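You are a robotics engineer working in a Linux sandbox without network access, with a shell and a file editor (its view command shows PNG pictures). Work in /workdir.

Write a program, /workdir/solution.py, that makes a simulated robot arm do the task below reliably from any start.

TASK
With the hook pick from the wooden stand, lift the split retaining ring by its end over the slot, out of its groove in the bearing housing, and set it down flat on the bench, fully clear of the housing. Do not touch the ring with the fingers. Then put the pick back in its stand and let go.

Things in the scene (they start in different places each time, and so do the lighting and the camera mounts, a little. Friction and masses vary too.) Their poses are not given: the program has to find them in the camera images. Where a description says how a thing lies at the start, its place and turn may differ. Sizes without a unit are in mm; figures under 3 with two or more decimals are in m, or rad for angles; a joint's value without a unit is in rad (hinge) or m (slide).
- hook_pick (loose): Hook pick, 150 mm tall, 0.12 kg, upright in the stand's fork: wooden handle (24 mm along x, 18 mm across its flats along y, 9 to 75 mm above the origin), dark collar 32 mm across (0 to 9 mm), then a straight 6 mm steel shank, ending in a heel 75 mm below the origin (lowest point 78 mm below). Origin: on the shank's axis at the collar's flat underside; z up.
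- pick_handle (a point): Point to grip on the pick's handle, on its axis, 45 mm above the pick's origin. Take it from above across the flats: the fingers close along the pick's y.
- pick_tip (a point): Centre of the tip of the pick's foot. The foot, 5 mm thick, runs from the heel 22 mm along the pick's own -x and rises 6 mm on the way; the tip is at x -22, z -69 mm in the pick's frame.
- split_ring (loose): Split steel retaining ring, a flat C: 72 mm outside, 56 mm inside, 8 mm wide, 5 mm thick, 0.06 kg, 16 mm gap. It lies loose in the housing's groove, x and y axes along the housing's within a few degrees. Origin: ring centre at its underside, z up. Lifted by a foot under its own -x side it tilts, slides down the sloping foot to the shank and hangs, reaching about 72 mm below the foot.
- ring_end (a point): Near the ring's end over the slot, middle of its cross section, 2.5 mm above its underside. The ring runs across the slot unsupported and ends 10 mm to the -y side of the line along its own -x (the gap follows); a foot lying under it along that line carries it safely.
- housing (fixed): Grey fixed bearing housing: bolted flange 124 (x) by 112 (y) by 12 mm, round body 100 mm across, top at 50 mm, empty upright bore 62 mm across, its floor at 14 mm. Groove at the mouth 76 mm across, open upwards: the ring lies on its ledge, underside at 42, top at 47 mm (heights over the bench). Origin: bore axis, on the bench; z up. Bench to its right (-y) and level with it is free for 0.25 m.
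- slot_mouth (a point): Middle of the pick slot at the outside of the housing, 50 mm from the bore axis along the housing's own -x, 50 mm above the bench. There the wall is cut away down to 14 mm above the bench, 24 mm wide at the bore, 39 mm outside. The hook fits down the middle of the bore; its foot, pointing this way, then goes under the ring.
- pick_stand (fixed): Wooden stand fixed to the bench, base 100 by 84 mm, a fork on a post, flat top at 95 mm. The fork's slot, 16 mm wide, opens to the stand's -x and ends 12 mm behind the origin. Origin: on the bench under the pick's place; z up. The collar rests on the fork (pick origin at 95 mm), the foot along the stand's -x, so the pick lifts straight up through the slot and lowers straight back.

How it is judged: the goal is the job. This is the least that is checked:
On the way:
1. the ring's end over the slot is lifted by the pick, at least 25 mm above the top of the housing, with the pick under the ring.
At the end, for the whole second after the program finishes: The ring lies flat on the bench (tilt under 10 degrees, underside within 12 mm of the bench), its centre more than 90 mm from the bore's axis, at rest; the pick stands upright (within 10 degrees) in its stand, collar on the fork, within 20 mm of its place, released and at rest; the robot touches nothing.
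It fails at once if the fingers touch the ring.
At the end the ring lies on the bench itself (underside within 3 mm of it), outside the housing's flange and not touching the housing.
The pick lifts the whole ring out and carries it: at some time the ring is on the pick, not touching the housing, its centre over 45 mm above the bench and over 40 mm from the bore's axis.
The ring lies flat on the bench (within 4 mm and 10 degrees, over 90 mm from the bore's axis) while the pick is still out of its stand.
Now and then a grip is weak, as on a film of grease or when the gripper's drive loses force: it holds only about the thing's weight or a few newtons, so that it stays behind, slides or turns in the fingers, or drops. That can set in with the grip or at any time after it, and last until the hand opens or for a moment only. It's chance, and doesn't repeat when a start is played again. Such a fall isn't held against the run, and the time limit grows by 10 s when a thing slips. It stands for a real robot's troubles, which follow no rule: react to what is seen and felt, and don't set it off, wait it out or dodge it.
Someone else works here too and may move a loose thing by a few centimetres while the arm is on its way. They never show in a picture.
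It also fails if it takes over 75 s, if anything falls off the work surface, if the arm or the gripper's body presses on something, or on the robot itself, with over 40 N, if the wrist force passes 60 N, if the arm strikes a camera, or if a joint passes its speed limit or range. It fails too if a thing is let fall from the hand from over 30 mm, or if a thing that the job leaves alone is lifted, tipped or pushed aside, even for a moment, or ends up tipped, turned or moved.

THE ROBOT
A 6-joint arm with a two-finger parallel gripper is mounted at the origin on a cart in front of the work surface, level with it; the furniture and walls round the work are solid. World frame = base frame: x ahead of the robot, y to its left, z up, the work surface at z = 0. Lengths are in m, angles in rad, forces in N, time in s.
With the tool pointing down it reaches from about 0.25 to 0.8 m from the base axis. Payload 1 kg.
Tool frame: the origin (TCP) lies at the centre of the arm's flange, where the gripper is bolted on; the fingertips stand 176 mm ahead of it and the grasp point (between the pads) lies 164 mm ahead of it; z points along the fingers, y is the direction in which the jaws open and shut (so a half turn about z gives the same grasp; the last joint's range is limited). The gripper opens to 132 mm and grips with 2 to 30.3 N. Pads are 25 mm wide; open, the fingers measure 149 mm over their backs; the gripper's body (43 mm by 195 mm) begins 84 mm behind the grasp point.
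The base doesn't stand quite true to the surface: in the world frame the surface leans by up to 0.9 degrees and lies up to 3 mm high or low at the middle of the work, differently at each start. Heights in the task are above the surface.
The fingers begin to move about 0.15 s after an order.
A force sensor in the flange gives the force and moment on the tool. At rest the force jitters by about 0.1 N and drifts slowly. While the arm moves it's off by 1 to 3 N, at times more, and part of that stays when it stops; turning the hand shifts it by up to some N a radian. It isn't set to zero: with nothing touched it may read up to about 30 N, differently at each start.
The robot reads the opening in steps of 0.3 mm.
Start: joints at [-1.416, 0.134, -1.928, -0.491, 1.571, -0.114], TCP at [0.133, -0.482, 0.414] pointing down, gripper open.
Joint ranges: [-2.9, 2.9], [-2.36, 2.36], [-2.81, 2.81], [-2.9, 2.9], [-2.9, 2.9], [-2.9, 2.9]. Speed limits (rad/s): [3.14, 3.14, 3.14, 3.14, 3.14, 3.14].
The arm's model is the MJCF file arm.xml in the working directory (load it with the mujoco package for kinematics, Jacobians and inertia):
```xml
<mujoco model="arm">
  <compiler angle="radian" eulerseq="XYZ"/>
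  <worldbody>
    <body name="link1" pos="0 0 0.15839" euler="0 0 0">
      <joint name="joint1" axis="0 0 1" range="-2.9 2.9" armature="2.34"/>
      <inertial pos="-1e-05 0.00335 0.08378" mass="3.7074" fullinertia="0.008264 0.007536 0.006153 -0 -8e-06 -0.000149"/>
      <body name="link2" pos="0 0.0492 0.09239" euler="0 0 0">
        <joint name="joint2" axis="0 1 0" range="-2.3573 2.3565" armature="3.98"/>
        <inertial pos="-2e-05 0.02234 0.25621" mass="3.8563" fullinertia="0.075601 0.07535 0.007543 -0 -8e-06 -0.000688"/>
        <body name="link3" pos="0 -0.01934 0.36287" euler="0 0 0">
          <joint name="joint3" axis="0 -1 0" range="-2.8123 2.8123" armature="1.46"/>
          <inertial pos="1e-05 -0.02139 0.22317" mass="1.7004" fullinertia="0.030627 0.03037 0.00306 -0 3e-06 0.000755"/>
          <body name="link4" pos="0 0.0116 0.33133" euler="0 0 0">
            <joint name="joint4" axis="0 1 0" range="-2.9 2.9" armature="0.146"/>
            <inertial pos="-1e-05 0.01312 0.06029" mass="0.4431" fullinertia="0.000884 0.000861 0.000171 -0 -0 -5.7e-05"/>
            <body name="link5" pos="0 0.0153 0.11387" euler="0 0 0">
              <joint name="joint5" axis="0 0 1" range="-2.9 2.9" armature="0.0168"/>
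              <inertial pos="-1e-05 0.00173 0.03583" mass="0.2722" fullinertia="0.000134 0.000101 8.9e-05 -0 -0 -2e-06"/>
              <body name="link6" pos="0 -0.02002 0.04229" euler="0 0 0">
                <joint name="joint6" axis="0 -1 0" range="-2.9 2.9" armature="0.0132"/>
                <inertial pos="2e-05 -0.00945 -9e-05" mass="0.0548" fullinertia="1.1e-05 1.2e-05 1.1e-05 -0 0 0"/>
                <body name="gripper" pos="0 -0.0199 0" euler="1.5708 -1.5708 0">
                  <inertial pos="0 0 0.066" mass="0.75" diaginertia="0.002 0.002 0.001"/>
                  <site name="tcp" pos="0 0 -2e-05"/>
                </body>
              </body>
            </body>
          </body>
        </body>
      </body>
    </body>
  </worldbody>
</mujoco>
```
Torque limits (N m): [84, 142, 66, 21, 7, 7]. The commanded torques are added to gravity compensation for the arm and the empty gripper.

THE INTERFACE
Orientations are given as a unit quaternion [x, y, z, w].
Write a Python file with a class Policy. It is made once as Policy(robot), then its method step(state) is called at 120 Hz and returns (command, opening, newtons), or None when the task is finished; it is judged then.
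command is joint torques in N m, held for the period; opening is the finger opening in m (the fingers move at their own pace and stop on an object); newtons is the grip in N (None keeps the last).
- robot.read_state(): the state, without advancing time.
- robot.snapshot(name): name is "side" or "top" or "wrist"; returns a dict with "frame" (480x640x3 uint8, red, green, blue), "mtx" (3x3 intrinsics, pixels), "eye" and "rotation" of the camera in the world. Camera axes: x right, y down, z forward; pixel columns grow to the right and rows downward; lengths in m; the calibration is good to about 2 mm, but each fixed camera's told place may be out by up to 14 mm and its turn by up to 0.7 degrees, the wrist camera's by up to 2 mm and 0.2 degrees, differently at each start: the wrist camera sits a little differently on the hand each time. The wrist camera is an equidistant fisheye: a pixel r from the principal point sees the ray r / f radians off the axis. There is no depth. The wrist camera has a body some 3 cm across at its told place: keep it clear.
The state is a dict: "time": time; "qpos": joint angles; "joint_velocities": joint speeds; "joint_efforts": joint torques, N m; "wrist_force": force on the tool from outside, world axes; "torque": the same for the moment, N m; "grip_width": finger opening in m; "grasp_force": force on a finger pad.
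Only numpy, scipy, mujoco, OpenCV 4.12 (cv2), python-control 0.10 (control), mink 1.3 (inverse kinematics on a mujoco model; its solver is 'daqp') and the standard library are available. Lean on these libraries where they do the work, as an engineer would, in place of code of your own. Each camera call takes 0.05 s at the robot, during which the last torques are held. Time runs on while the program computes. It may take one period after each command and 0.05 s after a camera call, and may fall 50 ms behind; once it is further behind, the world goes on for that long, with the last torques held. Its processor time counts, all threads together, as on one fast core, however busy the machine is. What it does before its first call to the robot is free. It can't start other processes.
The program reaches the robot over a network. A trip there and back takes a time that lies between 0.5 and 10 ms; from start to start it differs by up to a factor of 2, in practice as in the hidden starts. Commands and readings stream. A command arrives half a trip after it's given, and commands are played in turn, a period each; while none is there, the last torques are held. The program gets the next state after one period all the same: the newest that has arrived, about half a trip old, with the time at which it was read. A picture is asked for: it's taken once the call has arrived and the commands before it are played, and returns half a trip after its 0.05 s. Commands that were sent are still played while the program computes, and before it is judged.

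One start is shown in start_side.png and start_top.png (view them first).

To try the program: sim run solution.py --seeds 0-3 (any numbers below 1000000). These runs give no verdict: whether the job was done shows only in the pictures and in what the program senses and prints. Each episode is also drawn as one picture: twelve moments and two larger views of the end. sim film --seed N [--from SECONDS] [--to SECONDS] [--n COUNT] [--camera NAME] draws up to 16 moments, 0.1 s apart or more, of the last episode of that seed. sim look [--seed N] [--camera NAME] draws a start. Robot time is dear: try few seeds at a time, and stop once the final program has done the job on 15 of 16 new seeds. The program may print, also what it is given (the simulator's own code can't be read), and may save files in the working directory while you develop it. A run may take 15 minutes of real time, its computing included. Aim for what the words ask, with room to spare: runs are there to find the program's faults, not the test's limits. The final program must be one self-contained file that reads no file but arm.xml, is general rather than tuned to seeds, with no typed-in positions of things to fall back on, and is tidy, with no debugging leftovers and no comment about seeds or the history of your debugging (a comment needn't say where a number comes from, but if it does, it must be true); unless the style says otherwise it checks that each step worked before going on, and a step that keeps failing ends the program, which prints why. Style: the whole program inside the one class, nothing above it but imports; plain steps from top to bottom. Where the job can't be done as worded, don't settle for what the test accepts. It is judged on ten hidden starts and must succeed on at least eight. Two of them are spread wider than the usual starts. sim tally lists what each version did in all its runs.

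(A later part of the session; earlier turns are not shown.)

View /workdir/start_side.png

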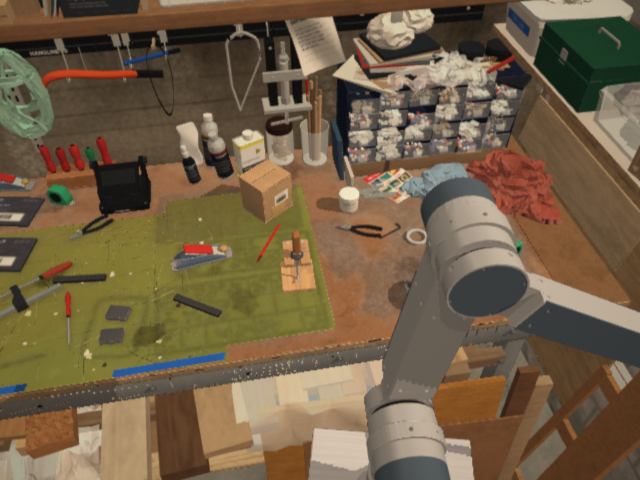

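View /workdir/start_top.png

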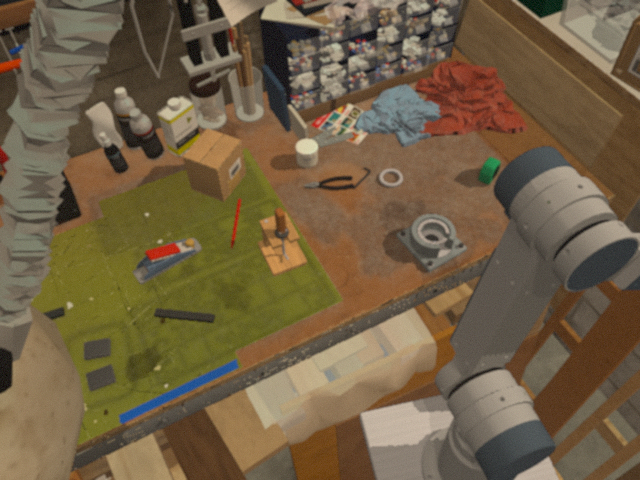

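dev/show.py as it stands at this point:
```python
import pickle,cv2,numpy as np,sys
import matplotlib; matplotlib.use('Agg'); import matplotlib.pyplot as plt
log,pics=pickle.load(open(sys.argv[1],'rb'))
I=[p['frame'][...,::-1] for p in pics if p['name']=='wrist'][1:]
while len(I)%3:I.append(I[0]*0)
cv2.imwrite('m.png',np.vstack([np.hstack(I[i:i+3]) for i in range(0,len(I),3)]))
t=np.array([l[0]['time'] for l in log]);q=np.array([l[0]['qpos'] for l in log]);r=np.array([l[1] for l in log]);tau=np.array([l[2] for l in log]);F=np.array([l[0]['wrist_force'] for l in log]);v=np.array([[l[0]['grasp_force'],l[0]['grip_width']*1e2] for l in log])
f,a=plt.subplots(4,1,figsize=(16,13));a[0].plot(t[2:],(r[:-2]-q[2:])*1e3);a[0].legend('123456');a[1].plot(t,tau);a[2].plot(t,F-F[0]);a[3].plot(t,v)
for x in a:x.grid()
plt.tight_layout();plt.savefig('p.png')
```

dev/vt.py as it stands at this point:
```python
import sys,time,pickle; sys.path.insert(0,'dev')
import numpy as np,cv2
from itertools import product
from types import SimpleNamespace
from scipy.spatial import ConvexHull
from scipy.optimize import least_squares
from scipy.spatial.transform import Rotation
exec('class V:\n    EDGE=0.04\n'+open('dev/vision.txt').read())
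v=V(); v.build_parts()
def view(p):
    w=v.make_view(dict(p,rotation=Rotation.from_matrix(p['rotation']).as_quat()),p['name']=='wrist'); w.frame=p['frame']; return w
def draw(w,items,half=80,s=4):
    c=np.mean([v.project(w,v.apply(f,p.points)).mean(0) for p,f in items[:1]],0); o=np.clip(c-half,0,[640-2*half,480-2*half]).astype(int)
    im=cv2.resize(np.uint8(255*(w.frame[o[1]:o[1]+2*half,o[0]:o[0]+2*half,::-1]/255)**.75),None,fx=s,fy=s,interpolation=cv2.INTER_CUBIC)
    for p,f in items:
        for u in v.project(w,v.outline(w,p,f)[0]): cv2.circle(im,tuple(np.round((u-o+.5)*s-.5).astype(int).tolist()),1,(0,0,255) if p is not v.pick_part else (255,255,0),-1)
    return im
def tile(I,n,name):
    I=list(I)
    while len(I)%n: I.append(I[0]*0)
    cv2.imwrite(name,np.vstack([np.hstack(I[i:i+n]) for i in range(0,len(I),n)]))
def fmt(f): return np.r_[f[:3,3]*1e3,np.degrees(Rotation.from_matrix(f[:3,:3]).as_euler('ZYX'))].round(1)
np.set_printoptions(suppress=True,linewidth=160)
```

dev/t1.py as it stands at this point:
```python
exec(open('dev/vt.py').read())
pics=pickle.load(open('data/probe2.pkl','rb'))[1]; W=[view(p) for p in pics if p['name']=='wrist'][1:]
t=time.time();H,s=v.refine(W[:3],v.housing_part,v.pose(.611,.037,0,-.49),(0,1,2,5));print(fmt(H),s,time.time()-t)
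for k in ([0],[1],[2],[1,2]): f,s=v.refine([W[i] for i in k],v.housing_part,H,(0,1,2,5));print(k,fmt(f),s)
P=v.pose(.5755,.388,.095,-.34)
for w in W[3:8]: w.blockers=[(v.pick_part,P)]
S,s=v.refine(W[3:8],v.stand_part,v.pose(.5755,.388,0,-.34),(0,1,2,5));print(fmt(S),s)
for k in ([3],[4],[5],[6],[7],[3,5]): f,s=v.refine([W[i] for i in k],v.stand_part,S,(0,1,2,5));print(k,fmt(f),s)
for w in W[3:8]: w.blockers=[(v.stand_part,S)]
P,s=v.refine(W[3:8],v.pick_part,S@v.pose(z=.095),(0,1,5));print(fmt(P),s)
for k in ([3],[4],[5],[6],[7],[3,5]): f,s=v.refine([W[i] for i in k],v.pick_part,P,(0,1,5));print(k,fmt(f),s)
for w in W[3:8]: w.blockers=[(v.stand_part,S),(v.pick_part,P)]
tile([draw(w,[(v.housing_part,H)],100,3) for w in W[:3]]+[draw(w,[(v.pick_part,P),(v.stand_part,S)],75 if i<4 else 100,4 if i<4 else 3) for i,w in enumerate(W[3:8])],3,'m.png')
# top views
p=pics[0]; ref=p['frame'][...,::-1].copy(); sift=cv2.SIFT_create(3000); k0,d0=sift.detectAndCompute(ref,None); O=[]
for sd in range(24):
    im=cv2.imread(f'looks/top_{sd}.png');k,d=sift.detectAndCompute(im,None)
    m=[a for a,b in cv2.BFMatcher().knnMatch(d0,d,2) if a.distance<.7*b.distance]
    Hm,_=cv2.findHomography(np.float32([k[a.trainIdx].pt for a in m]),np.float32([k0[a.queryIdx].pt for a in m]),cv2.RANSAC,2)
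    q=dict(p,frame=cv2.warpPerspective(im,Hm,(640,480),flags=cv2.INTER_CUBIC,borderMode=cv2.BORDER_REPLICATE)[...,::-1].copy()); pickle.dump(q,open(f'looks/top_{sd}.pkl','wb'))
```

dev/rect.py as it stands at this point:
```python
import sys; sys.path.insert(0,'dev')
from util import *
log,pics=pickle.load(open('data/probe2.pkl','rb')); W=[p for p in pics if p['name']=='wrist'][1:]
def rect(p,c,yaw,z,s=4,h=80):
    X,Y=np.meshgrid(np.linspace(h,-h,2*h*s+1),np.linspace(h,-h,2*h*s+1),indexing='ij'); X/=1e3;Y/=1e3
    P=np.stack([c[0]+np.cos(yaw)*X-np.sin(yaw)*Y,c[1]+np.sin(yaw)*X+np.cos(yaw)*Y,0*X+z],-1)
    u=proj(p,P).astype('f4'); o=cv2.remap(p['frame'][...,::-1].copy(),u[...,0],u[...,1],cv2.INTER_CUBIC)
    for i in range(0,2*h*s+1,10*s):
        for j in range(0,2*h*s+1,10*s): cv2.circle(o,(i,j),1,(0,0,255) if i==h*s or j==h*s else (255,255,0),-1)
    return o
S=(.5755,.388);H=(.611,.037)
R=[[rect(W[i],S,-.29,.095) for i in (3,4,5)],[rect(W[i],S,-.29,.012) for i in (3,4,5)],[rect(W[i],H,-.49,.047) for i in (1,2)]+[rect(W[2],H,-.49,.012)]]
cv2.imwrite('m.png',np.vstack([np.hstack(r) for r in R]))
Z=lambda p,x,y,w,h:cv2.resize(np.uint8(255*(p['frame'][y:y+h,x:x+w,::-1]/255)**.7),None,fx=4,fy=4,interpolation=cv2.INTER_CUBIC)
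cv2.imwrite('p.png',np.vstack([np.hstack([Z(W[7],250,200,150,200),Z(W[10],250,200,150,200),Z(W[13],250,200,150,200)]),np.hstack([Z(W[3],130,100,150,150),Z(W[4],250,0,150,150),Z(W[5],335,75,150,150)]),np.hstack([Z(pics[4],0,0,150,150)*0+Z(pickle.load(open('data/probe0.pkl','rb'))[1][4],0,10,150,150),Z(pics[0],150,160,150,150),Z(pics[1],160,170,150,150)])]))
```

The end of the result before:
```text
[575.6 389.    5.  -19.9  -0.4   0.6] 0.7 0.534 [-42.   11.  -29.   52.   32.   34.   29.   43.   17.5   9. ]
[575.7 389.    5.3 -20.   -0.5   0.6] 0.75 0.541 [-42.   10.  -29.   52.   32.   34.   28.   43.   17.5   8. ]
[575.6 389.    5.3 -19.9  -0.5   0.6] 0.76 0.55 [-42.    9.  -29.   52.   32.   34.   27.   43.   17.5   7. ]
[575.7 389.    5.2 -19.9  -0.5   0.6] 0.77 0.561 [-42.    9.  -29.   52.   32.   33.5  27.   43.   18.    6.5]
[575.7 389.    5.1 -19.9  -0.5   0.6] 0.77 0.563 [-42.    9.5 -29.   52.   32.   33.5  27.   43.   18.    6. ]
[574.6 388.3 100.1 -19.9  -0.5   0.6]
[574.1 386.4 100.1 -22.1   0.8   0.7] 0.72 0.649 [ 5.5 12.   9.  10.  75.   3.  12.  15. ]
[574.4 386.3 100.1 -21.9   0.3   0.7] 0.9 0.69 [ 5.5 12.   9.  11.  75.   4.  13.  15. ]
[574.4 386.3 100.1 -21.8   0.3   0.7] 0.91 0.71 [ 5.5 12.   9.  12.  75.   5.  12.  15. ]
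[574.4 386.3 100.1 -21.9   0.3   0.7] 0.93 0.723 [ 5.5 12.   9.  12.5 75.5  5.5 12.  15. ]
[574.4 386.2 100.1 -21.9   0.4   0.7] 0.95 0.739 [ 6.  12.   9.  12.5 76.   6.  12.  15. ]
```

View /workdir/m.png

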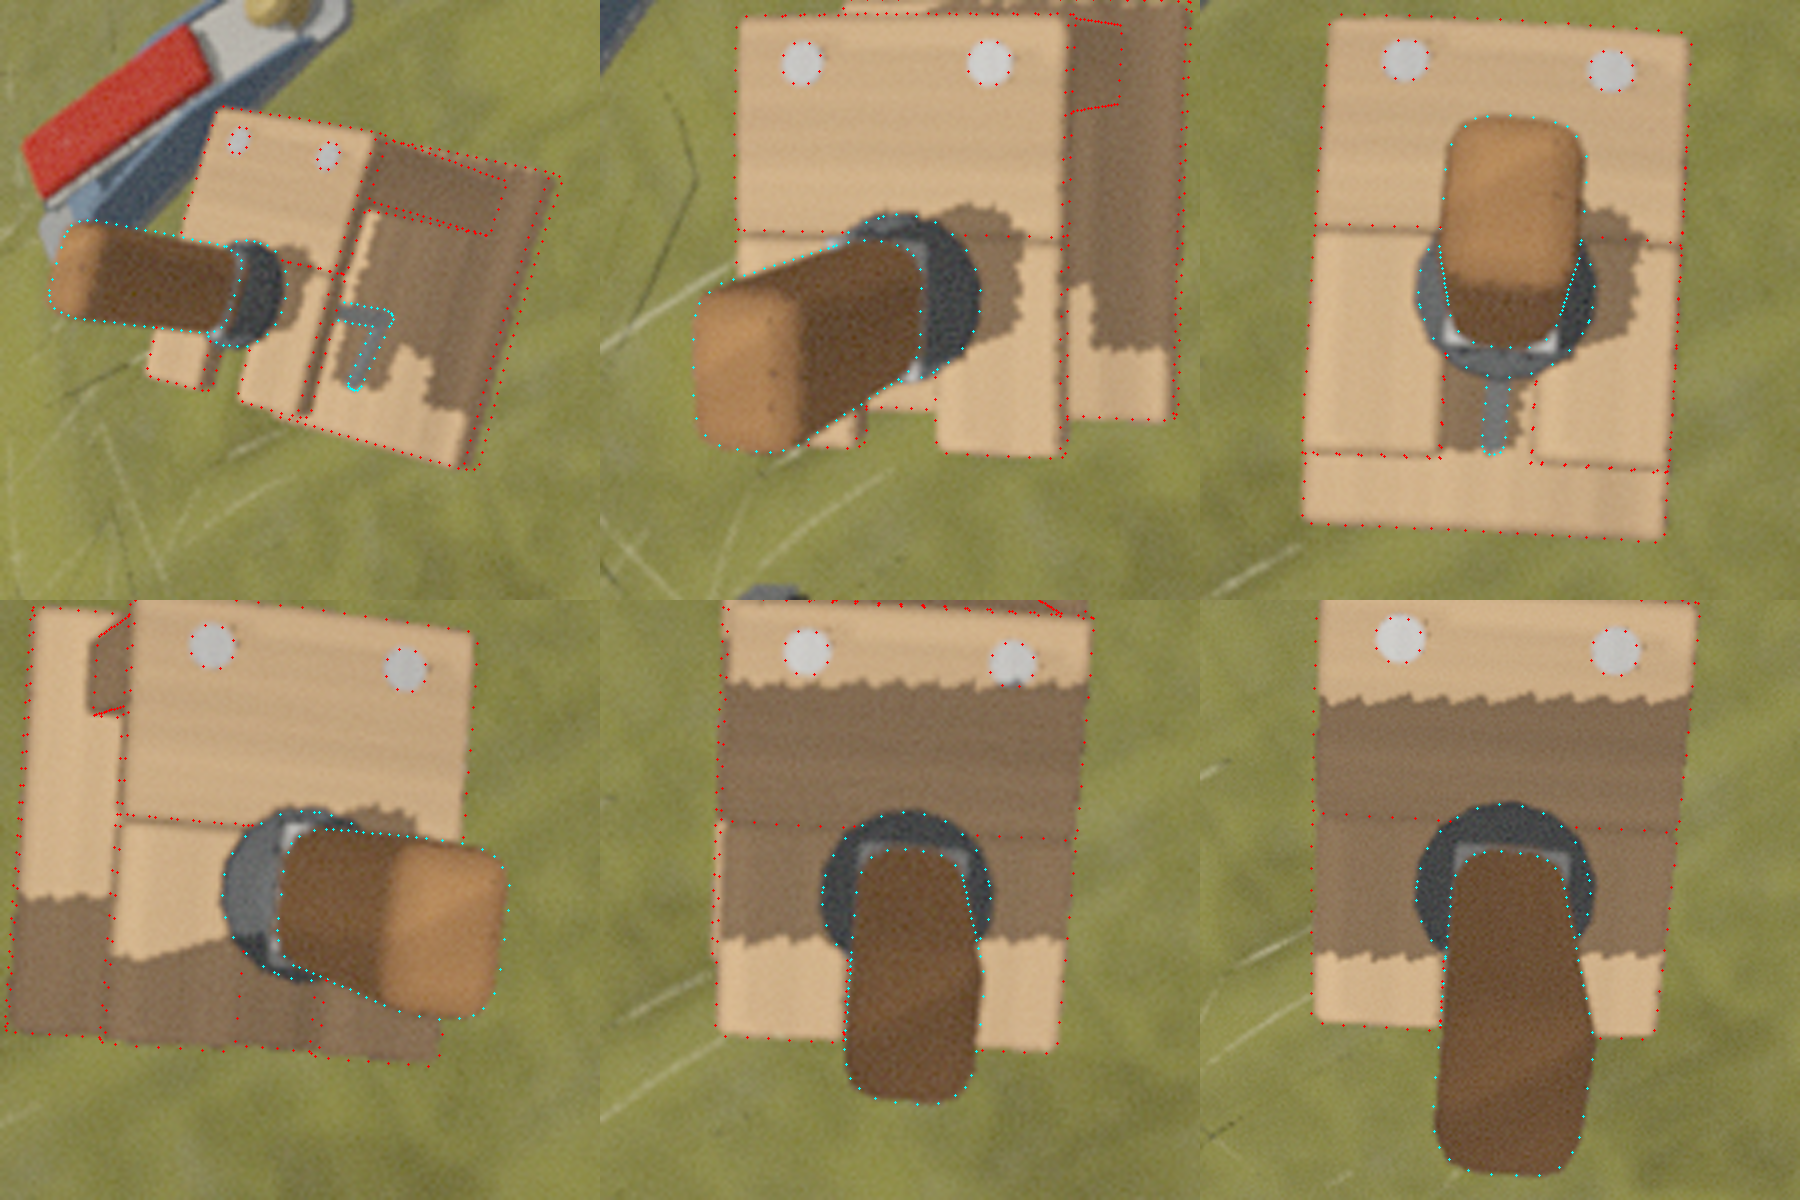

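```bash
cd /workdir; python - <<'E'
s=open('dev/vision.txt').read()
a=s.index("        self.stand_part ="); b=s.index("        self.ring_part")
s=s[:a]+'''        self.stand_part = self.make_part(
            [box((-42, 58), (-42, 42), (0, 10)), box((34, 52), (-27, 27), (10, 87)), box((12, 52), (-32, 32), (87, 95)),
             box((-29, 12), (8, 32), (87, 95)), box((-29, 12), (-32, -8), (87, 95))],
            [circle(4.3, 96, 43, y, count=9) for y in (-18, 18)])
        self.pick_part = self.make_part(
            [self.rounded(box((-6.5, 6.5), (-3.5, 3.5), (17.5, 70)), 5.5),
             np.vstack([circle(15.2, 0), circle(15.2, 5), circle(12, 9)]),
             self.rounded([(0, 0, 0), (0, 0, -75)], 3), self.rounded([(0, 0, -75), (-22, 0, -69)], 2.5)])
'''+s[b:]
open('dev/vision.txt','w').write(s)
E
cat > dev/t3.py <<'E'
exec(open('dev/vt.py').read())
O=[]
for sd in range(24):
    w=view(pickle.load(open(f'looks/top_{sd}.pkl','rb'))); t=time.time()
    sh=v.grid(np.arange(-.26,.26,.006),np.arange(-.45,.45,.006))
    R=[]
    for part,y0,lim in ((v.housing_part,.15,84),(v.stand_part,.15,60)):
        f=v.search(w,part,[v.pose(.6,y0,0,a) for a in np.radians(np.arange(-lim,lim+1,12))],sh)
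        g,s=v.refine([w],part,f,(0,1,5)); R.append((part,g)); print(fmt(g)[[0,1,3]],round(s,2),end=' ')
    H=R[0][1]
    # clutter
    m=v.grid(np.arange(-.2,.2,.002),np.arange(0,-.4,-.002))+H[:3,3]; u=v.project(w,m).reshape(200,200,2)
    T=v.sample(w.tensor,u); e=np.sqrt(T[...,0]+T[...,2])
    print(sd,round(time.time()-t,2))
    im=np.hstack([cv2.resize(draw(w,R[i:i+1],40,2),(160,160)) for i in (0,1)]+[cv2.resize(cv2.applyColorMap(np.uint8(np.clip(e/.1,0,1)*255)[::-1],cv2.COLORMAP_JET),(160,160))]); O.append(im)
tile(O,4,'m.png')
pics=pickle.load(open('data/probe2.pkl','rb'))[1]; PW=[p for p in pics if p['name']=='wrist'][1:]
fing=v.make_part([v.grid((-12.5,12.5),(s*9.3,s*26),(100,176)) for s in (-1,1)]+[v.grid((-21.5,21.5),(-97,97),(20,80))])
O=[]
for p in PW[8:]:
    w=view(p); w.blockers=[(fing,p['T'])]; flip=v.pose(roll=np.pi)
    f=p['T']@v.pose(z=.206)@flip
    g,s=v.refine([w],v.pick_part,f,(0,1,2,4)); print(fmt(flip@np.linalg.inv(p['T'])@g),s); O.append(draw(w,[(v.pick_part,g)],100,3))
tile(O,3,'p.png')
E
OMP_NUM_THREADS=1 python dev/t3.py
```

View /workdir/m.png

View /workdir/p.png

```text
[619.5  29.5 -28.4] 0.77 [591.1 382.2 -21.3] 0.7 0 5.71
[581.8  26.5   0.9] 0.72 [664.8 260.5   1.4] 0.74 1 6.14
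[590.3  65.3 -27.5] 0.76 [411.6 412.8 -15.9] 0.71 2 6.85
[480.3 -38.3  14.6] 0.68 [453.2 319.7  -0.9] 0.6 3 5.82
[678.2  94.8  15.8] 0.77 [476.8 419.   -6.4] 0.73 4 5.88
[647.5 -54.3 -23.4] 0.69 [494.5 274.5 -11.9] 0.74 5 5.79
[579.6 -78.6  -0.6] 0.71 [478.  253.3  13.5] 0.7 6 6.21
[608.2 -38.3 -46.6] 0.69 [578.4 286.3 -10.3] 0.73 7 6.1
[501.  -32.8 -12.9] 0.78 [486.3 273.4 -10.5] 0.76 8 6.73
[697.6 105.7  30.6] 0.73 [524.9 399.7 -19.7] 0.69 9 6.91
[558.3  23.3 -24.4] 0.7 [580.4 256.4  -7.6] 0.7 10 6.38
[542.9  76.6  20.1] 0.7 [500.1 456.4  -2.8] 0.7 11 5.53
[535.9  33.2  -3.5] 0.73 [582.7 306.3   1.6] 0.69 12 5.94
[603.1  85.3 -10.9] 0.67 [506.8 277.9  12.1] 0.64 13 6.32
[585.   57.1  -0.1] 0.81 [466.4 403.5 -19.6] 0.71 14 6.52
[661.9   5.7 -22.5] 0.7 [446.6 286.1  13.3] 0.71 15 5.82
[486.6  -1.5   0.3] 0.76 [485.3 375.2   7.3] 0.71 16 6.54
[617.9 -21.1  10.4] 0.77 [536.7 342.5   3.1] 0.67 17 6.54
[663.3 -32.4 -36.8] 0.67 [561.1 296.9   8.6] 0.73 18 5.82
[630.7  86.5 -25.6] 0.74 [638.9 304.7  -3.9] 0.63 19 6.05
[538.8 -22.9  13.6] 0.66 [502.6 321.4 -10.4] 0.71 20 6.31
[654.2  75.9   2.3] 0.68 [530.  371.   10.4] 0.78 21 5.49
[535.1  83.9  16.1] 0.65 [575.1 320.1 -19.3] 0.71 22 5.57
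[702.2  30.4 -10.9] 0.74 [490.6 236.4  -7. ] 0.66 23 6.29
[  -1.1   -0.8 -204.4   -0.     0.    -0. ] 0.8715389932804666
[  -1.3   -0.7 -205.2   -0.    -0.3   -0. ] 0.9308267335139709
[  -1.5   -0.7 -205.3    0.    -0.2   -0. ] 0.9588783755963768
[  -1.3   -0.8 -204.2    0.    -0.2   -0. ] 0.9680915424029789
[  -1.2   -0.8 -203.9    0.     0.2   -0. ] 0.9791572348458544
[  -0.9   -0.8 -203.4    0.     0.2   -0. ] 0.9604393156685718
```

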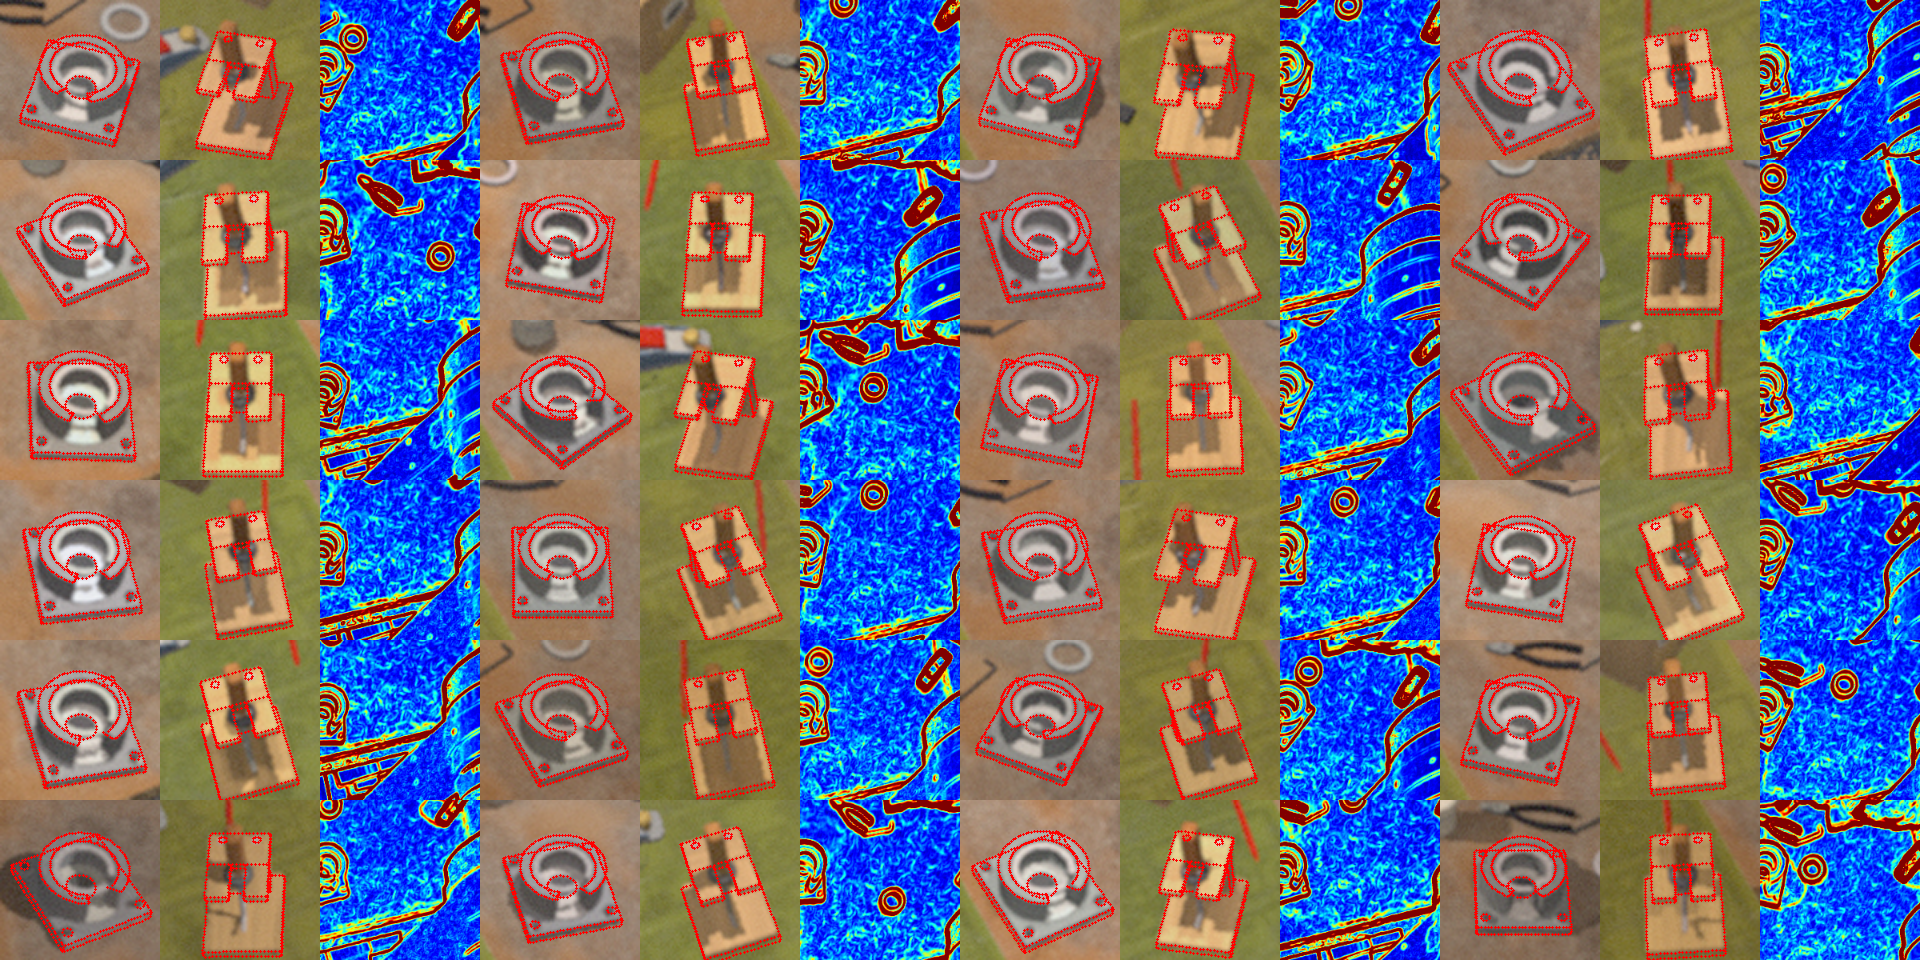

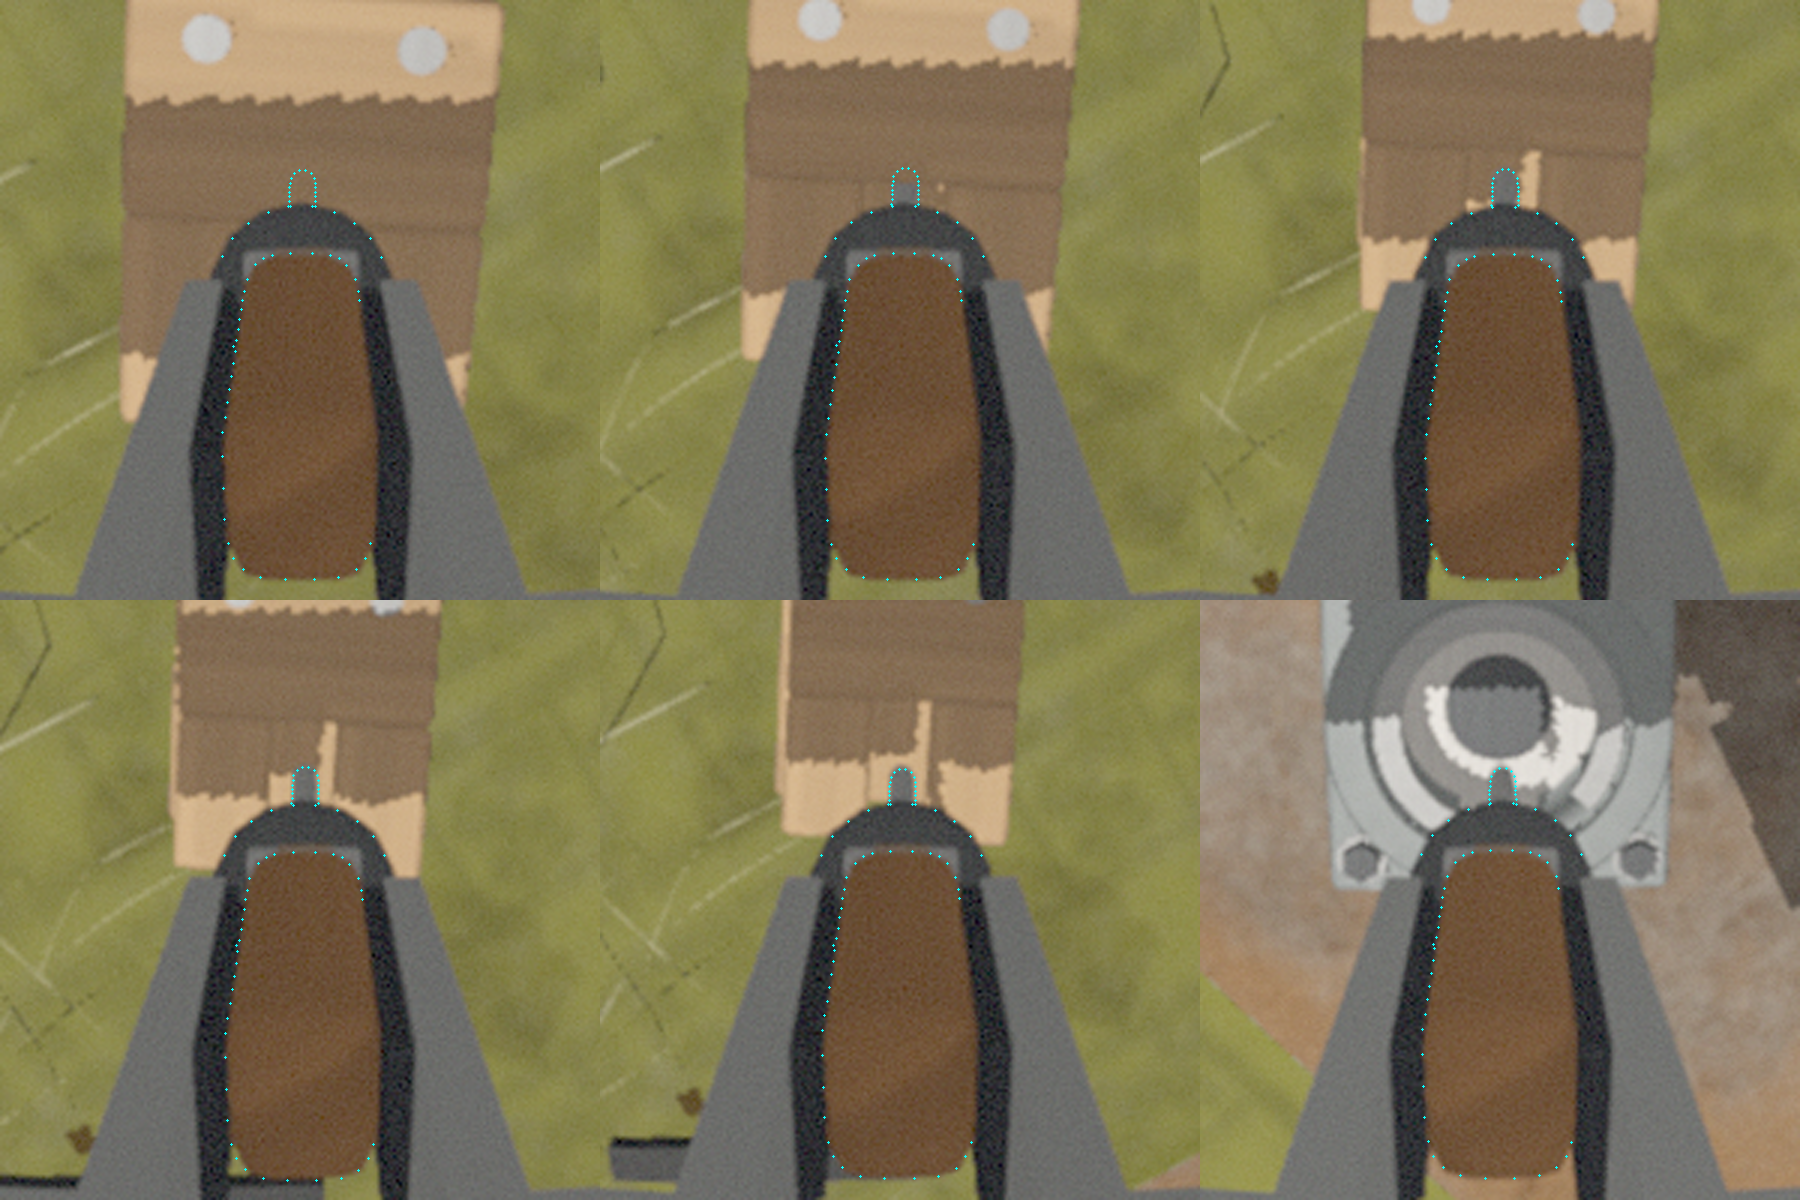

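```bash
cd /workdir; python - <<'E'
s=open('dev/vision.txt').read()
a=s.index("    def search("); b=s.index("    def match_edges")
s=s[:a]+'''    def search(self, view, part, frames, shifts):
        """The frame, moved by one of the shifts, at which the part's outline best follows the picture's edges."""
        best, best_score = frames[0], -np.inf
        for frame in frames:
            points, normals, lengths = self.outline(view, part, frame)
            if len(points) < 20:
                continue
            wanted = np.float32(np.c_[normals[:, 0] ** 2 - normals[:, 1] ** 2, 2 * normals[:, 0] * normals[:, 1]])
            candidates = np.float32(shifts)
            for count in (36, 240):
                some = np.searchsorted(lengths.cumsum(), (np.arange(count) + 0.5) * lengths.sum() / count)
                found = self.sample(view.direction, self.project(view, candidates[:, None] + np.float32(points[some])))
                scores = found.reshape(len(candidates), -1) @ wanted[some].ravel() / count
                order = np.argsort(-scores)[:150]
                candidates = candidates[order]
            if scores.max() > best_score:
                best, best_score = self.pose(*candidates[0]) @ frame, scores.max()
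        return best

'''+s[b:]
s=s.replace('''        self.ring_part =''','''        self.hand_part = self.make_part([box((-21.5, 21.5), (-97.5, 97.5), (84, 140))])
        self.finger_part = self.make_part([box((-12.5, 12.5), (-7, 7), (-12, 84))])
        self.ring_part =''')
open('dev/vision.txt','w').write(s)
E
cat > dev/head.txt <<'E'
from itertools import product
from types import SimpleNamespace

import cv2
import mink
import mujoco
import numpy as np
from scipy.interpolate import CubicSpline
from scipy.optimize import least_squares
from scipy.spatial import ConvexHull
from scipy.spatial.transform import Rotation, Slerp


class Policy:
    """Lifts the split ring out of its housing with the hook pick, lays it on the bench and puts the pick back.

    Frames are 4x4 matrices. The hand's frame lies at the grasp point, z up the fingers, x towards the wrist camera.
    Steps that take time are generators which yield once per control period.
    """

    PERIOD = 1 / 120
    BANDWIDTH = 20.0
    DRY_FRICTION = np.array([3.6, 6.8, 3.0, 0.72, 0.27, 0.27])
    VISCOUS_FRICTION = np.array([2.9, 4.0, 1.5, 0.25, 0.08, 0.08])
    TORQUE_LIMITS = np.array([84, 142, 66, 21, 7, 7])
    WIDE_OPEN, GRIP_FORCE = 0.132, 30.0
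    HANDLE, HEEL = 0.045, -0.075  # heights in the pick's frame
    TRAVEL_HEIGHT = 0.22  # of the empty hand, clear of the pick in its stand
    EDGE = 0.04  # change of log brightness per pixel that counts as an edge

    class Setback(Exception):
        """A step did not work."""

    def __init__(self, robot):
        self.robot = robot
        self.model = mujoco.MjModel.from_xml_path("arm.xml")
        self.model.opt.gravity[:] = 0
        self.data = mujoco.MjData(self.model)
        self.configuration = mink.Configuration(self.model)
        self.task = mink.FrameTask("tcp", "site", position_cost=1.0, orientation_cost=1.0)
        self.hand_on_tool = self.pose(z=0.164, roll=np.pi)
        self.build_parts()
        self.state = robot.read_state()
        self.target = np.array(self.state["qpos"])
        self.target_speed, self.integral = np.zeros(6), np.zeros(6)
        self.force = np.array(self.state["wrist_force"])
        self.opening, self.parked = self.WIDE_OPEN, False
        self.held = None  # the pick's frame in the hand's, while it is held
        self.job = self.run()

    def step(self, state):
        self.state = state
        self.force += 0.3 * (state["wrist_force"] - self.force)
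        previous = self.target
        try:
            next(self.job)
        except StopIteration:
            return None
        except self.Setback as setback:
            print(f"Giving up: {setback}")
            return None
        return self.torques(previous), self.opening, self.GRIP_FORCE

    # ------------------------------------------------------------------ the job

    def run(self):
        yield from self.survey()
        yield from self.take_pick()
        yield from self.lift_ring()
        yield from self.lay_ring()
        yield from self.return_pick()

    def survey(self):
        """Find housing and stand in the top camera, choose a place for the ring, then measure both from close by."""
        top = yield from self.look("top")
        reach = self.grid(np.arange(-0.27, 0.27, 0.007), np.arange(-0.55, 0.55, 0.007))
        turns = [self.pose(x=0.57, yaw=yaw) for yaw in np.radians(np.arange(-78, 79, 13))]
        housing, stand = (self.refine([top], part, self.search(top, part, turns, reach), (0, 1, 5))[0]
                          for part in (self.housing_part, self.stand_part))
        offset = self.free_spot(top, housing)
        self.housing = yield from self.measure("housing", self.housing_part, housing, (-0.05, 0.05), (0, 1, 2, 5))
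        stand = yield from self.measure("stand", self.stand_part, stand, (-0.08, 0.0), range(6))
        self.seat = self.pose(*self.apply(stand, (0, 0, 0.095)), self.yaw_of(stand))
        self.stand = self.seat @ self.pose(z=-0.095)
        x, y = self.housing[:2, 3] + offset
        self.spot = self.pose(x, y, self.bench_height(x, y), np.arctan2(y, x))

    def measure(self, name, part, frame, sides, free):
        """Fit a fixed part in two wrist pictures taken from above it."""
        views = []
        for side in sides:
            yield from self.move(self.pose(*self.apply(frame, (-0.03, side, 0))[:2], self.TRAVEL_HEIGHT, self.yaw_of(frame)))
            views.append((yield from self.look()))
            if len(views) == 1:
                turns = [frame @ self.pose(yaw=yaw) for yaw in np.radians(np.arange(-12, 13, 4))]
                near = np.arange(-0.045, 0.046, 0.002)
                frame, _ = self.refine(views, part, self.search(views[0], part, turns, self.grid(near, near)), (0, 1, 2, 5))
        frame, support = self.refine(views, part, frame, free)
        if support < 0.4:
            raise self.Setback(f"the {name} was not recognised")
        return frame

    def bench_height(self, x, y):
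        """The bench's height, from its slope between housing and stand."""
        line = self.stand[:3, 3] - self.housing[:3, 3]
        length = np.linalg.norm(line[:2])
        along = ((x, y) - self.housing[:2, 3]) @ line[:2] / length
        return self.housing[2, 3] + along * np.clip(line[2] / length, -0.016, 0.016)

    def free_spot(self, view, housing):
        """Offset from the housing to bare bench on its right, with room to lay the ring down towards the robot."""
        cell = 0.002
        offsets = self.grid(np.arange(-0.2, 0.2, cell), np.arange(-0.4, 0.0, cell)).reshape(200, 200, 3)
        tensor = self.sample(view.tensor, self.project(view, offsets + housing[:3, 3]))
        ahead, right = offsets[..., 0], -offsets[..., 1]
        bare = (np.sqrt(tensor[..., 0] + tensor[..., 2]) < 1.5 * self.EDGE) & (np.hypot(ahead, right) > 0.085)
        _, regions = cv2.connectedComponents(np.uint8(bare), connectivity=4)
        bench = regions == np.bincount(regions[bare & (abs(ahead) < 0.03) & (right < 0.25)]).argmax()
        room = cv2.distanceTransform(np.pad(np.uint8(bench), 1), cv2.DIST_L2, 5)[1:-1, 1:-1] * cell
        room = cv2.erode(room, np.ones((25, 1), np.uint8))
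        radius = np.hypot(housing[0, 3] + ahead, housing[1, 3] - right)
        merit = room.clip(max=0.085) - 0.1 * np.hypot(ahead, right - 0.16) - (radius > 0.72) - (radius < 0.47)
        best = np.unravel_index(merit.argmax(), merit.shape)
        if room[best] < 0.045:
            raise self.Setback("there is no room for the ring beside the housing")
        return offsets[best][:2]

    def find_pick_in_stand(self):
        view = yield from self.look()
        view.blockers.append((self.stand_part, self.stand))
        turns = [self.seat @ self.pose(yaw=yaw) for yaw in np.radians(np.arange(-30, 31, 10))]
        shifts = self.grid(np.arange(-0.032, 0.011, 0.001), np.arange(-0.006, 0.007, 0.001)) @ self.seat[:3, :3].T
        pick, support = self.refine([view], self.pick_part, self.search(view, self.pick_part, turns, shifts), (0, 1, 5))
        if support < 0.6:
            raise self.Setback("the pick is not in its stand")
        return pick

    def take_pick(self):
        pick = yield from self.find_pick_in_stand()
        self.opening = 0.07
        yield from self.move(pick @ self.pose(z=self.HANDLE), speed=0.2)
        pick = yield from self.find_pick_in_stand()
        yield from self.move(pick @ self.pose(z=self.HANDLE))
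        yield from self.close_hand()
        self.held = self.pose(z=-self.HANDLE)
        yield from self.check_grip()
        yield from self.move_heel(self.seat @ self.pose(z=self.HEEL + 0.015), speed=0.06)
        yield from self.check_grip()
        yield from self.move_heel(self.seat @ self.pose(z=0.025), speed=0.15)
        yield from self.check_grip()

    def check_grip(self):
        view = yield from self.look()
        pick, support = self.refine([view], self.pick_part, self.hand() @ self.held, (0, 1, 2, 4))
        self.held = np.linalg.inv(self.hand()) @ pick

    def lift_ring(self):
        def heel(x, z):
            return self.housing @ self.pose(x, 0.002, z)

        yield from self.move_heel(heel(0.008, 0.125))
        yield from self.move_heel(heel(0.008, 0.065), speed=0.15)
        yield from self.check_grip()
        yield from self.move_heel(heel(0.008, 0.025), speed=0.08, limit=7)
        yield from self.move_heel(heel(-0.022, 0.025), speed=0.06, limit=7)
        yield from self.check_grip()
        yield from self.move_heel(heel(-0.022, 0.135), speed=0.09, limit=7)
        yield from self.check_grip()

    def lay_ring(self):
        def heel(x, z, tilt=0.0):
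            return self.spot @ self.pose(x, 0, z, pitch=-tilt)

        yield from self.move_heel(heel(0.07, 0.135), speed=0.18)
        yield from self.move_heel(heel(0.07, 0.068), speed=0.12)
        yield from self.check_grip()
        yield from self.move_heel(heel(0.05, 0.062), heel(0.025, 0.055), heel(0.0, 0.044), heel(-0.02, 0.027),
                                  heel(-0.031, 0.009), speed=0.09, limit=7)
        yield from self.check_grip()
        tilt = np.radians(35)
        low = 0.0055 + 0.022 * np.sin(tilt) - 0.006 * np.cos(tilt)
        yield from self.move_heel(heel(-0.031, low, tilt), speed=0.2, limit=9)
        yield from self.check_grip()
        yield from self.move_heel(heel(0.005, low, tilt), speed=0.06, limit=7)
        yield from self.check_grip()
        yield from self.move_heel(heel(0.0, 0.03, tilt), speed=0.1)
        yield from self.move_heel(heel(-0.07, 0.1))
        yield from self.check_grip()

    def return_pick(self):
        yield from self.move_heel(self.seat @ self.pose(z=0.025))
        yield from self.check_grip()
        yield from self.move_heel(self.seat @ self.pose(z=self.HEEL + 0.006), speed=0.15, limit=7)
        yield from self.move_heel(self.seat @ self.pose(z=self.HEEL - 0.004), speed=0.015, limit=3)
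        self.held, self.opening = None, 0.07
        yield from self.wait(0.5)
        yield from self.move(self.seat @ self.pose(z=0.125), speed=0.2)
        yield from self.find_pick_in_stand()

    # ------------------------------------------------------------------ motion

    def hand(self, joints=None):
        """The hand's frame at the given joint angles, by default the measured ones."""
        self.configuration.update(self.state["qpos"] if joints is None else joints)
        return self.configuration.get_transform_frame_to_world("tcp", "site").as_matrix() @ self.hand_on_tool

    def solve(self, hand, joints, rounds=2):
        self.configuration.update(joints)
        self.task.set_target(mink.SE3.from_matrix(hand @ np.linalg.inv(self.hand_on_tool)))
        for _ in range(rounds):
            self.configuration.integrate_inplace(mink.solve_ik(self.configuration, [self.task], 1.0, "daqp", 1e-6), 1.0)
        return self.configuration.q.copy()

    def torques(self, previous):
        """Computed-torque control with friction and payload feed-forward; none while parked."""
        speed = (self.target - previous) / self.PERIOD
        acceleration = ((speed - self.target_speed) / self.PERIOD).clip(-8, 8)
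        error = previous - self.target_speed * self.PERIOD - self.state["qpos"]
        feedback = self.BANDWIDTH ** 2 * error + 1.6 * self.BANDWIDTH * (self.target_speed - self.state["joint_velocities"])
        self.target_speed = speed
        self.data.qpos[:], self.data.qvel[:] = self.state["qpos"], speed
        mujoco.mj_forward(self.model, self.data)
        inertial, stiffness, jacobian = np.zeros(6), np.zeros(6), np.zeros((3, 6))
        mujoco.mj_mulM(self.model, self.data, inertial, acceleration + feedback)
        mujoco.mj_mulM(self.model, self.data, stiffness, self.BANDWIDTH ** 2 * error)
        mujoco.mj_jacSite(self.model, self.data, jacobian, None, 0)
        payload = jacobian[2] * (0.0 if self.held is None else 1.2)
        if self.parked:
            self.integral[:] = 0
            return payload
        self.integral = (self.integral + 4 * self.PERIOD * stiffness).clip(-0.3 * self.DRY_FRICTION, 0.3 * self.DRY_FRICTION)
        friction = self.DRY_FRICTION * np.tanh((speed + 10 * error) / 0.01) + self.VISCOUS_FRICTION * speed
        total = inertial + self.data.qfrc_bias + friction + self.integral + payload
        return total.clip(-self.TORQUE_LIMITS, self.TORQUE_LIMITS)

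    def move(self, *goals, speed=0.5, limit=20.0, carried=np.eye(4)):
        """Take a frame carried by the hand smoothly through the goals; False if a force over the limit stops it."""
        frames = np.array([self.hand(self.target) @ carried, *goals])
        turns = Rotation.from_matrix(frames[:, :3, :3])
        legs = np.hypot(np.linalg.norm(np.diff(frames[:, :3, 3], axis=0), axis=1), 0.3 * (turns[1:] * turns[:-1].inv()).magnitude())
        knots = np.r_[0, np.cumsum(legs + 1e-6)]
        duration = max(1.875 * knots[-1] / speed, 2.0 * np.sqrt(knots[-1]), 0.2)
        phase = np.linspace(0, 1, int(duration / self.PERIOD) + 1)[1:]
        progress = (knots[-1] * (10 * phase ** 3 - 15 * phase ** 4 + 6 * phase ** 5)).clip(0, knots[-1])
        path = np.tile(np.eye(4), (len(phase), 1, 1))
        path[:, :3, 3] = CubicSpline(knots, frames[:, :3, 3])(progress)
        path[:, :3, :3] = Slerp(knots, turns)(progress).as_matrix()
        unloaded = self.force.copy()
        for hand in path @ np.linalg.inv(carried):
            if np.linalg.norm(self.force - unloaded) > limit:
                self.target = np.array(self.state["qpos"])
                self.target_speed = np.zeros(6)
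                yield from self.wait(0.1)
                return False
            self.target = self.solve(hand, self.target)
            yield
        return True

    def move_heel(self, *goals, **options):
        return (yield from self.move(*goals, carried=self.held @ self.pose(z=self.HEEL), **options))

    def wait(self, seconds):
        for _ in range(round(seconds / self.PERIOD)):
            yield

    def close_hand(self):
        self.opening = 0.0
        yield from self.wait(0.6)

    def look(self, camera="wrist"):
        """Take a picture with the arm parked on its joint friction, so that it stays put while the program thinks."""
        yield from self.wait(0.08)
        self.parked = True
        yield from self.wait(0.025)
        self.parked = False
        view = self.make_view(self.robot.snapshot(camera), fisheye=camera == "wrist")
        hand, gap = self.hand(), self.state["grip_width"] / 2 + 0.0085
        view.blockers = [(self.hand_part, hand), *((self.finger_part, hand @ self.pose(y=y)) for y in (-gap, gap))]
        return view

E
cat dev/head.txt dev/vision.txt > solution.py
cat > dev/logger.txt <<'E'


import pickle, os, time as _time
Base = Policy
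def _fmt(f): return np.r_[f[:3,3]*1e3,np.degrees(Rotation.from_matrix(f[:3,:3]).as_euler('ZYX'))].round(1).tolist()
class Policy(Base):
    def __init__(self, robot):
        self.log=[]; self.pics=[]; self.notes=[]
        super().__init__(robot)
    def note(self,*a): self.notes.append(f"{self.state['time']:.2f} "+' '.join(map(str,a)))
    def make_view(self, shot, *a, **k):
        v=super().make_view(shot,*a,**k); v.idx=len(self.pics)
        self.pics.append(dict(shot,fisheye=v.fisheye,hand=self.hand(),t=self.state['time'],width=self.state['grip_width'],fits=[])); return v
    def refine(self, views, part, frame, free, *a):
        f,s=super().refine(views,part,frame,free,*a); name=[k for k,v in vars(self).items() if v is part][0]
        for v in views: self.pics[v.idx]['fits'].append((name,f))
        inh=self.held is not None and name=='pick_part'
        self.note('pic',views[-1].idx,name,'HAND' if inh else '',_fmt(np.linalg.inv(self.hand())@f if inh else f),round(s,2)); return f,s
    def move(self,*a,**k):
        ok=yield from super().move(*a,**k)
        if ok is False: self.note('STOPPED',k.get('limit'),_fmt(self.hand()))
        return ok
    def step(self,s):
        try: out=super().step(s)
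        except Exception:
            self.dump(); raise
        if out is None: self.dump(); return None
        self.log.append((dict(s),self.target.copy(),out[0].copy(),self.hand()[:3,3],self.hand(self.target)[:3,3]))
        if s['time']>73 and not hasattr(self,'late'): self.late=1; self.dump()
        return out
    def dump(self):
        key='%d_%d'%tuple(abs(self.pics[0]['eye'][:2])*1e5)
        pickle.dump((self.log,self.pics,self.notes,{k:getattr(self,k,None) for k in('housing','seat','stand','spot')}),open(f'data/r_{key}.pkl','wb')); print('LOG',f'data/r_{key}.pkl')
E
cat > dev/go.sh <<'E'
cd /workdir; cat ${2:-solution.py} dev/logger.txt > dev/logged.py; sim run dev/logged.py --seeds $1 | tee dev/last.txt
python - <<'P'
import re,shutil
for m in re.finditer(r'seed (\d+): (?:(?!\nseed).)*?LOG (\S+)',open('dev/last.txt').read(),re.S): shutil.move(m[2],f'data/s{m[1]}.pkl')
P
E
cat > dev/show.py <<'E'
import sys,pickle,numpy as np,cv2; sys.path.insert(0,'.')
import matplotlib; matplotlib.use('Agg'); import matplotlib.pyplot as plt
from solution import Policy
v=Policy.__new__(Policy); v.build_parts()
log,pics,notes,fr=pickle.load(open(f'data/s{sys.argv[1]}.pkl','rb')); print('\n'.join(notes))
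sel=eval(sys.argv[2]) if len(sys.argv)>2 else range(len(pics)); I=[]
for i in sel:
    p=pics[i]; w=v.make_view(p,p['fisheye']); im=np.uint8(255*(p['frame'][...,::-1]/255)**.8).copy(); s=2; im=cv2.resize(im,None,fx=s,fy=s,interpolation=cv2.INTER_CUBIC)
    for n,f in dict(p['fits']).items():
        for u in v.project(w,v.outline(w,getattr(v,n),f)[0])[::2]: cv2.circle(im,tuple(np.round((u+.5)*s-.5).astype(int).tolist()),1,(0,0,255),-1)
    im=im[200:800,400:880].copy() if p['fisheye'] and len(sys.argv)<4 else cv2.resize(im,(480,600) if len(sys.argv)<4 else (960,720),interpolation=cv2.INTER_AREA)
    cv2.putText(im,f"{i} t={p['t']:.1f}",(5,20),0,.7,(255,255,255),2); I.append(im)
n=4 if len(sys.argv)<4 else 2
while len(I)%n:I.append(I[0]*0)
cv2.imwrite('m.png',np.vstack([np.hstack(I[i:i+n]) for i in range(0,len(I),n)]))
t=np.array([l[0]['time'] for l in log]);q=np.array([l[0]['qpos'] for l in log]);r=np.array([l[1] for l in log]);F=np.array([l[0]['wrist_force'] for l in log]);M=np.array([l[0]['torque'] for l in log]);g=np.array([[l[0]['grasp_force'],l[0]['grip_width']*1e3] for l in log]);h=np.array([l[3] for l in log]);ht=np.array([l[4] for l in log])
f,a=plt.subplots(6,1,figsize=(18,14),sharex=True);a[0].plot(t[2:],(r[:-2]-q[2:])*1e3);a[0].legend('123456');a[1].plot(t[2:],(ht[:-2]-h[2:])*1e3);a[2].plot(t,F-F[0]);a[3].plot(t,M-M[0]);a[4].plot(t,g);a[4].set_ylim(0,40);a[5].plot(t,h)
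for x in a:x.grid()
plt.tight_layout();plt.savefig('p.png')
E
bash dev/go.sh 1; python dev/show.py 1
```

```text
seed 1: ran (33.67 s, 0.63 s of it while the program computed)
  peaks (forces smoothed over 0.04 s; joint_speed as a share of its limit): {'wrist_N': 3.29, 'joint_speed': 1.0}
  printed:
    LOG data/r_24802_32622.pkl
seed 1 drawn, picture: /workdir/pics/film_4_1.png
1 run
0.11 pic 0 housing_part  [557.9, 49.2, 0.0, 1.8, 0.0, 0.0] 0.65
0.11 pic 0 stand_part  [636.5, 281.8, 0.0, 2.2, 0.0, 0.0] 0.72
3.53 pic 1 housing_part  [574.4, 32.6, -3.5, 2.2, 0.0, 0.0] 0.74
4.27 pic 2 housing_part  [574.5, 32.2, -2.7, 2.3, 0.0, 0.0] 0.74
5.16 pic 3 stand_part  [653.4, 267.7, -1.4, 1.5, 0.0, 0.0] 0.75
5.83 pic 4 stand_part  [653.1, 267.8, 0.4, 1.6, 0.3, 0.3] 0.79
6.00 pic 5 pick_part  [651.9, 268.8, 95.4, 1.1, 0.0, 0.0] 0.86
6.95 pic 6 pick_part  [652.0, 268.6, 95.4, 1.3, 0.0, 0.0] 0.8
7.91 pic 7 pick_part HAND [0.1, 1.1, -45.6, 0.0, 1.6, 0.0] 0.85
8.63 pic 8 pick_part HAND [0.1, 1.1, -45.5, 0.0, 1.6, -0.0] 0.89
9.85 pic 9 pick_part HAND [-0.0, 1.1, -45.9, -0.0, 1.5, -0.0] 0.9
11.74 pic 10 pick_part HAND [0.5, 1.1, -45.4, 0.0, 1.2, -0.0] 0.81
13.78 pic 11 pick_part HAND [0.5, 1.1, -45.4, -0.0, 1.2, -0.0] 0.85
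16.22 pic 12 pick_part HAND [0.2, 1.1, -45.4, -0.0, 1.4, -0.0] 0.8
19.75 pic 13 pick_part HAND [0.4, 1.1, -45.9, -0.0, 1.1, -0.0] 0.87
22.44 pic 14 pick_part HAND [0.1, 1.1, -46.1, -0.0, 1.2, -0.0] 0.98
24.32 pic 15 pick_part HAND [0.4, 1.1, -46.2, -0.0, 0.6, 0.0] 0.98
25.57 pic 16 pick_part HAND [0.4, 1.1, -45.9, -0.0, 0.8, 0.0] 0.96
26.97 pic 17 pick_part HAND [0.2, 1.1, -45.7, -0.0, 1.1, 0.0] 0.98
28.71 pic 18 pick_part HAND [0.1, 1.1, -45.8, -0.0, 1.4, 0.0] 0.92
30.82 STOPPED 3 [653.1, 266.4, 140.7, 1.6, -1.5, 0.2]
32.17 pic 19 pick_part  [654.5, 267.6, 95.4, 2.0, 0.0, 0.0] 0.84
```

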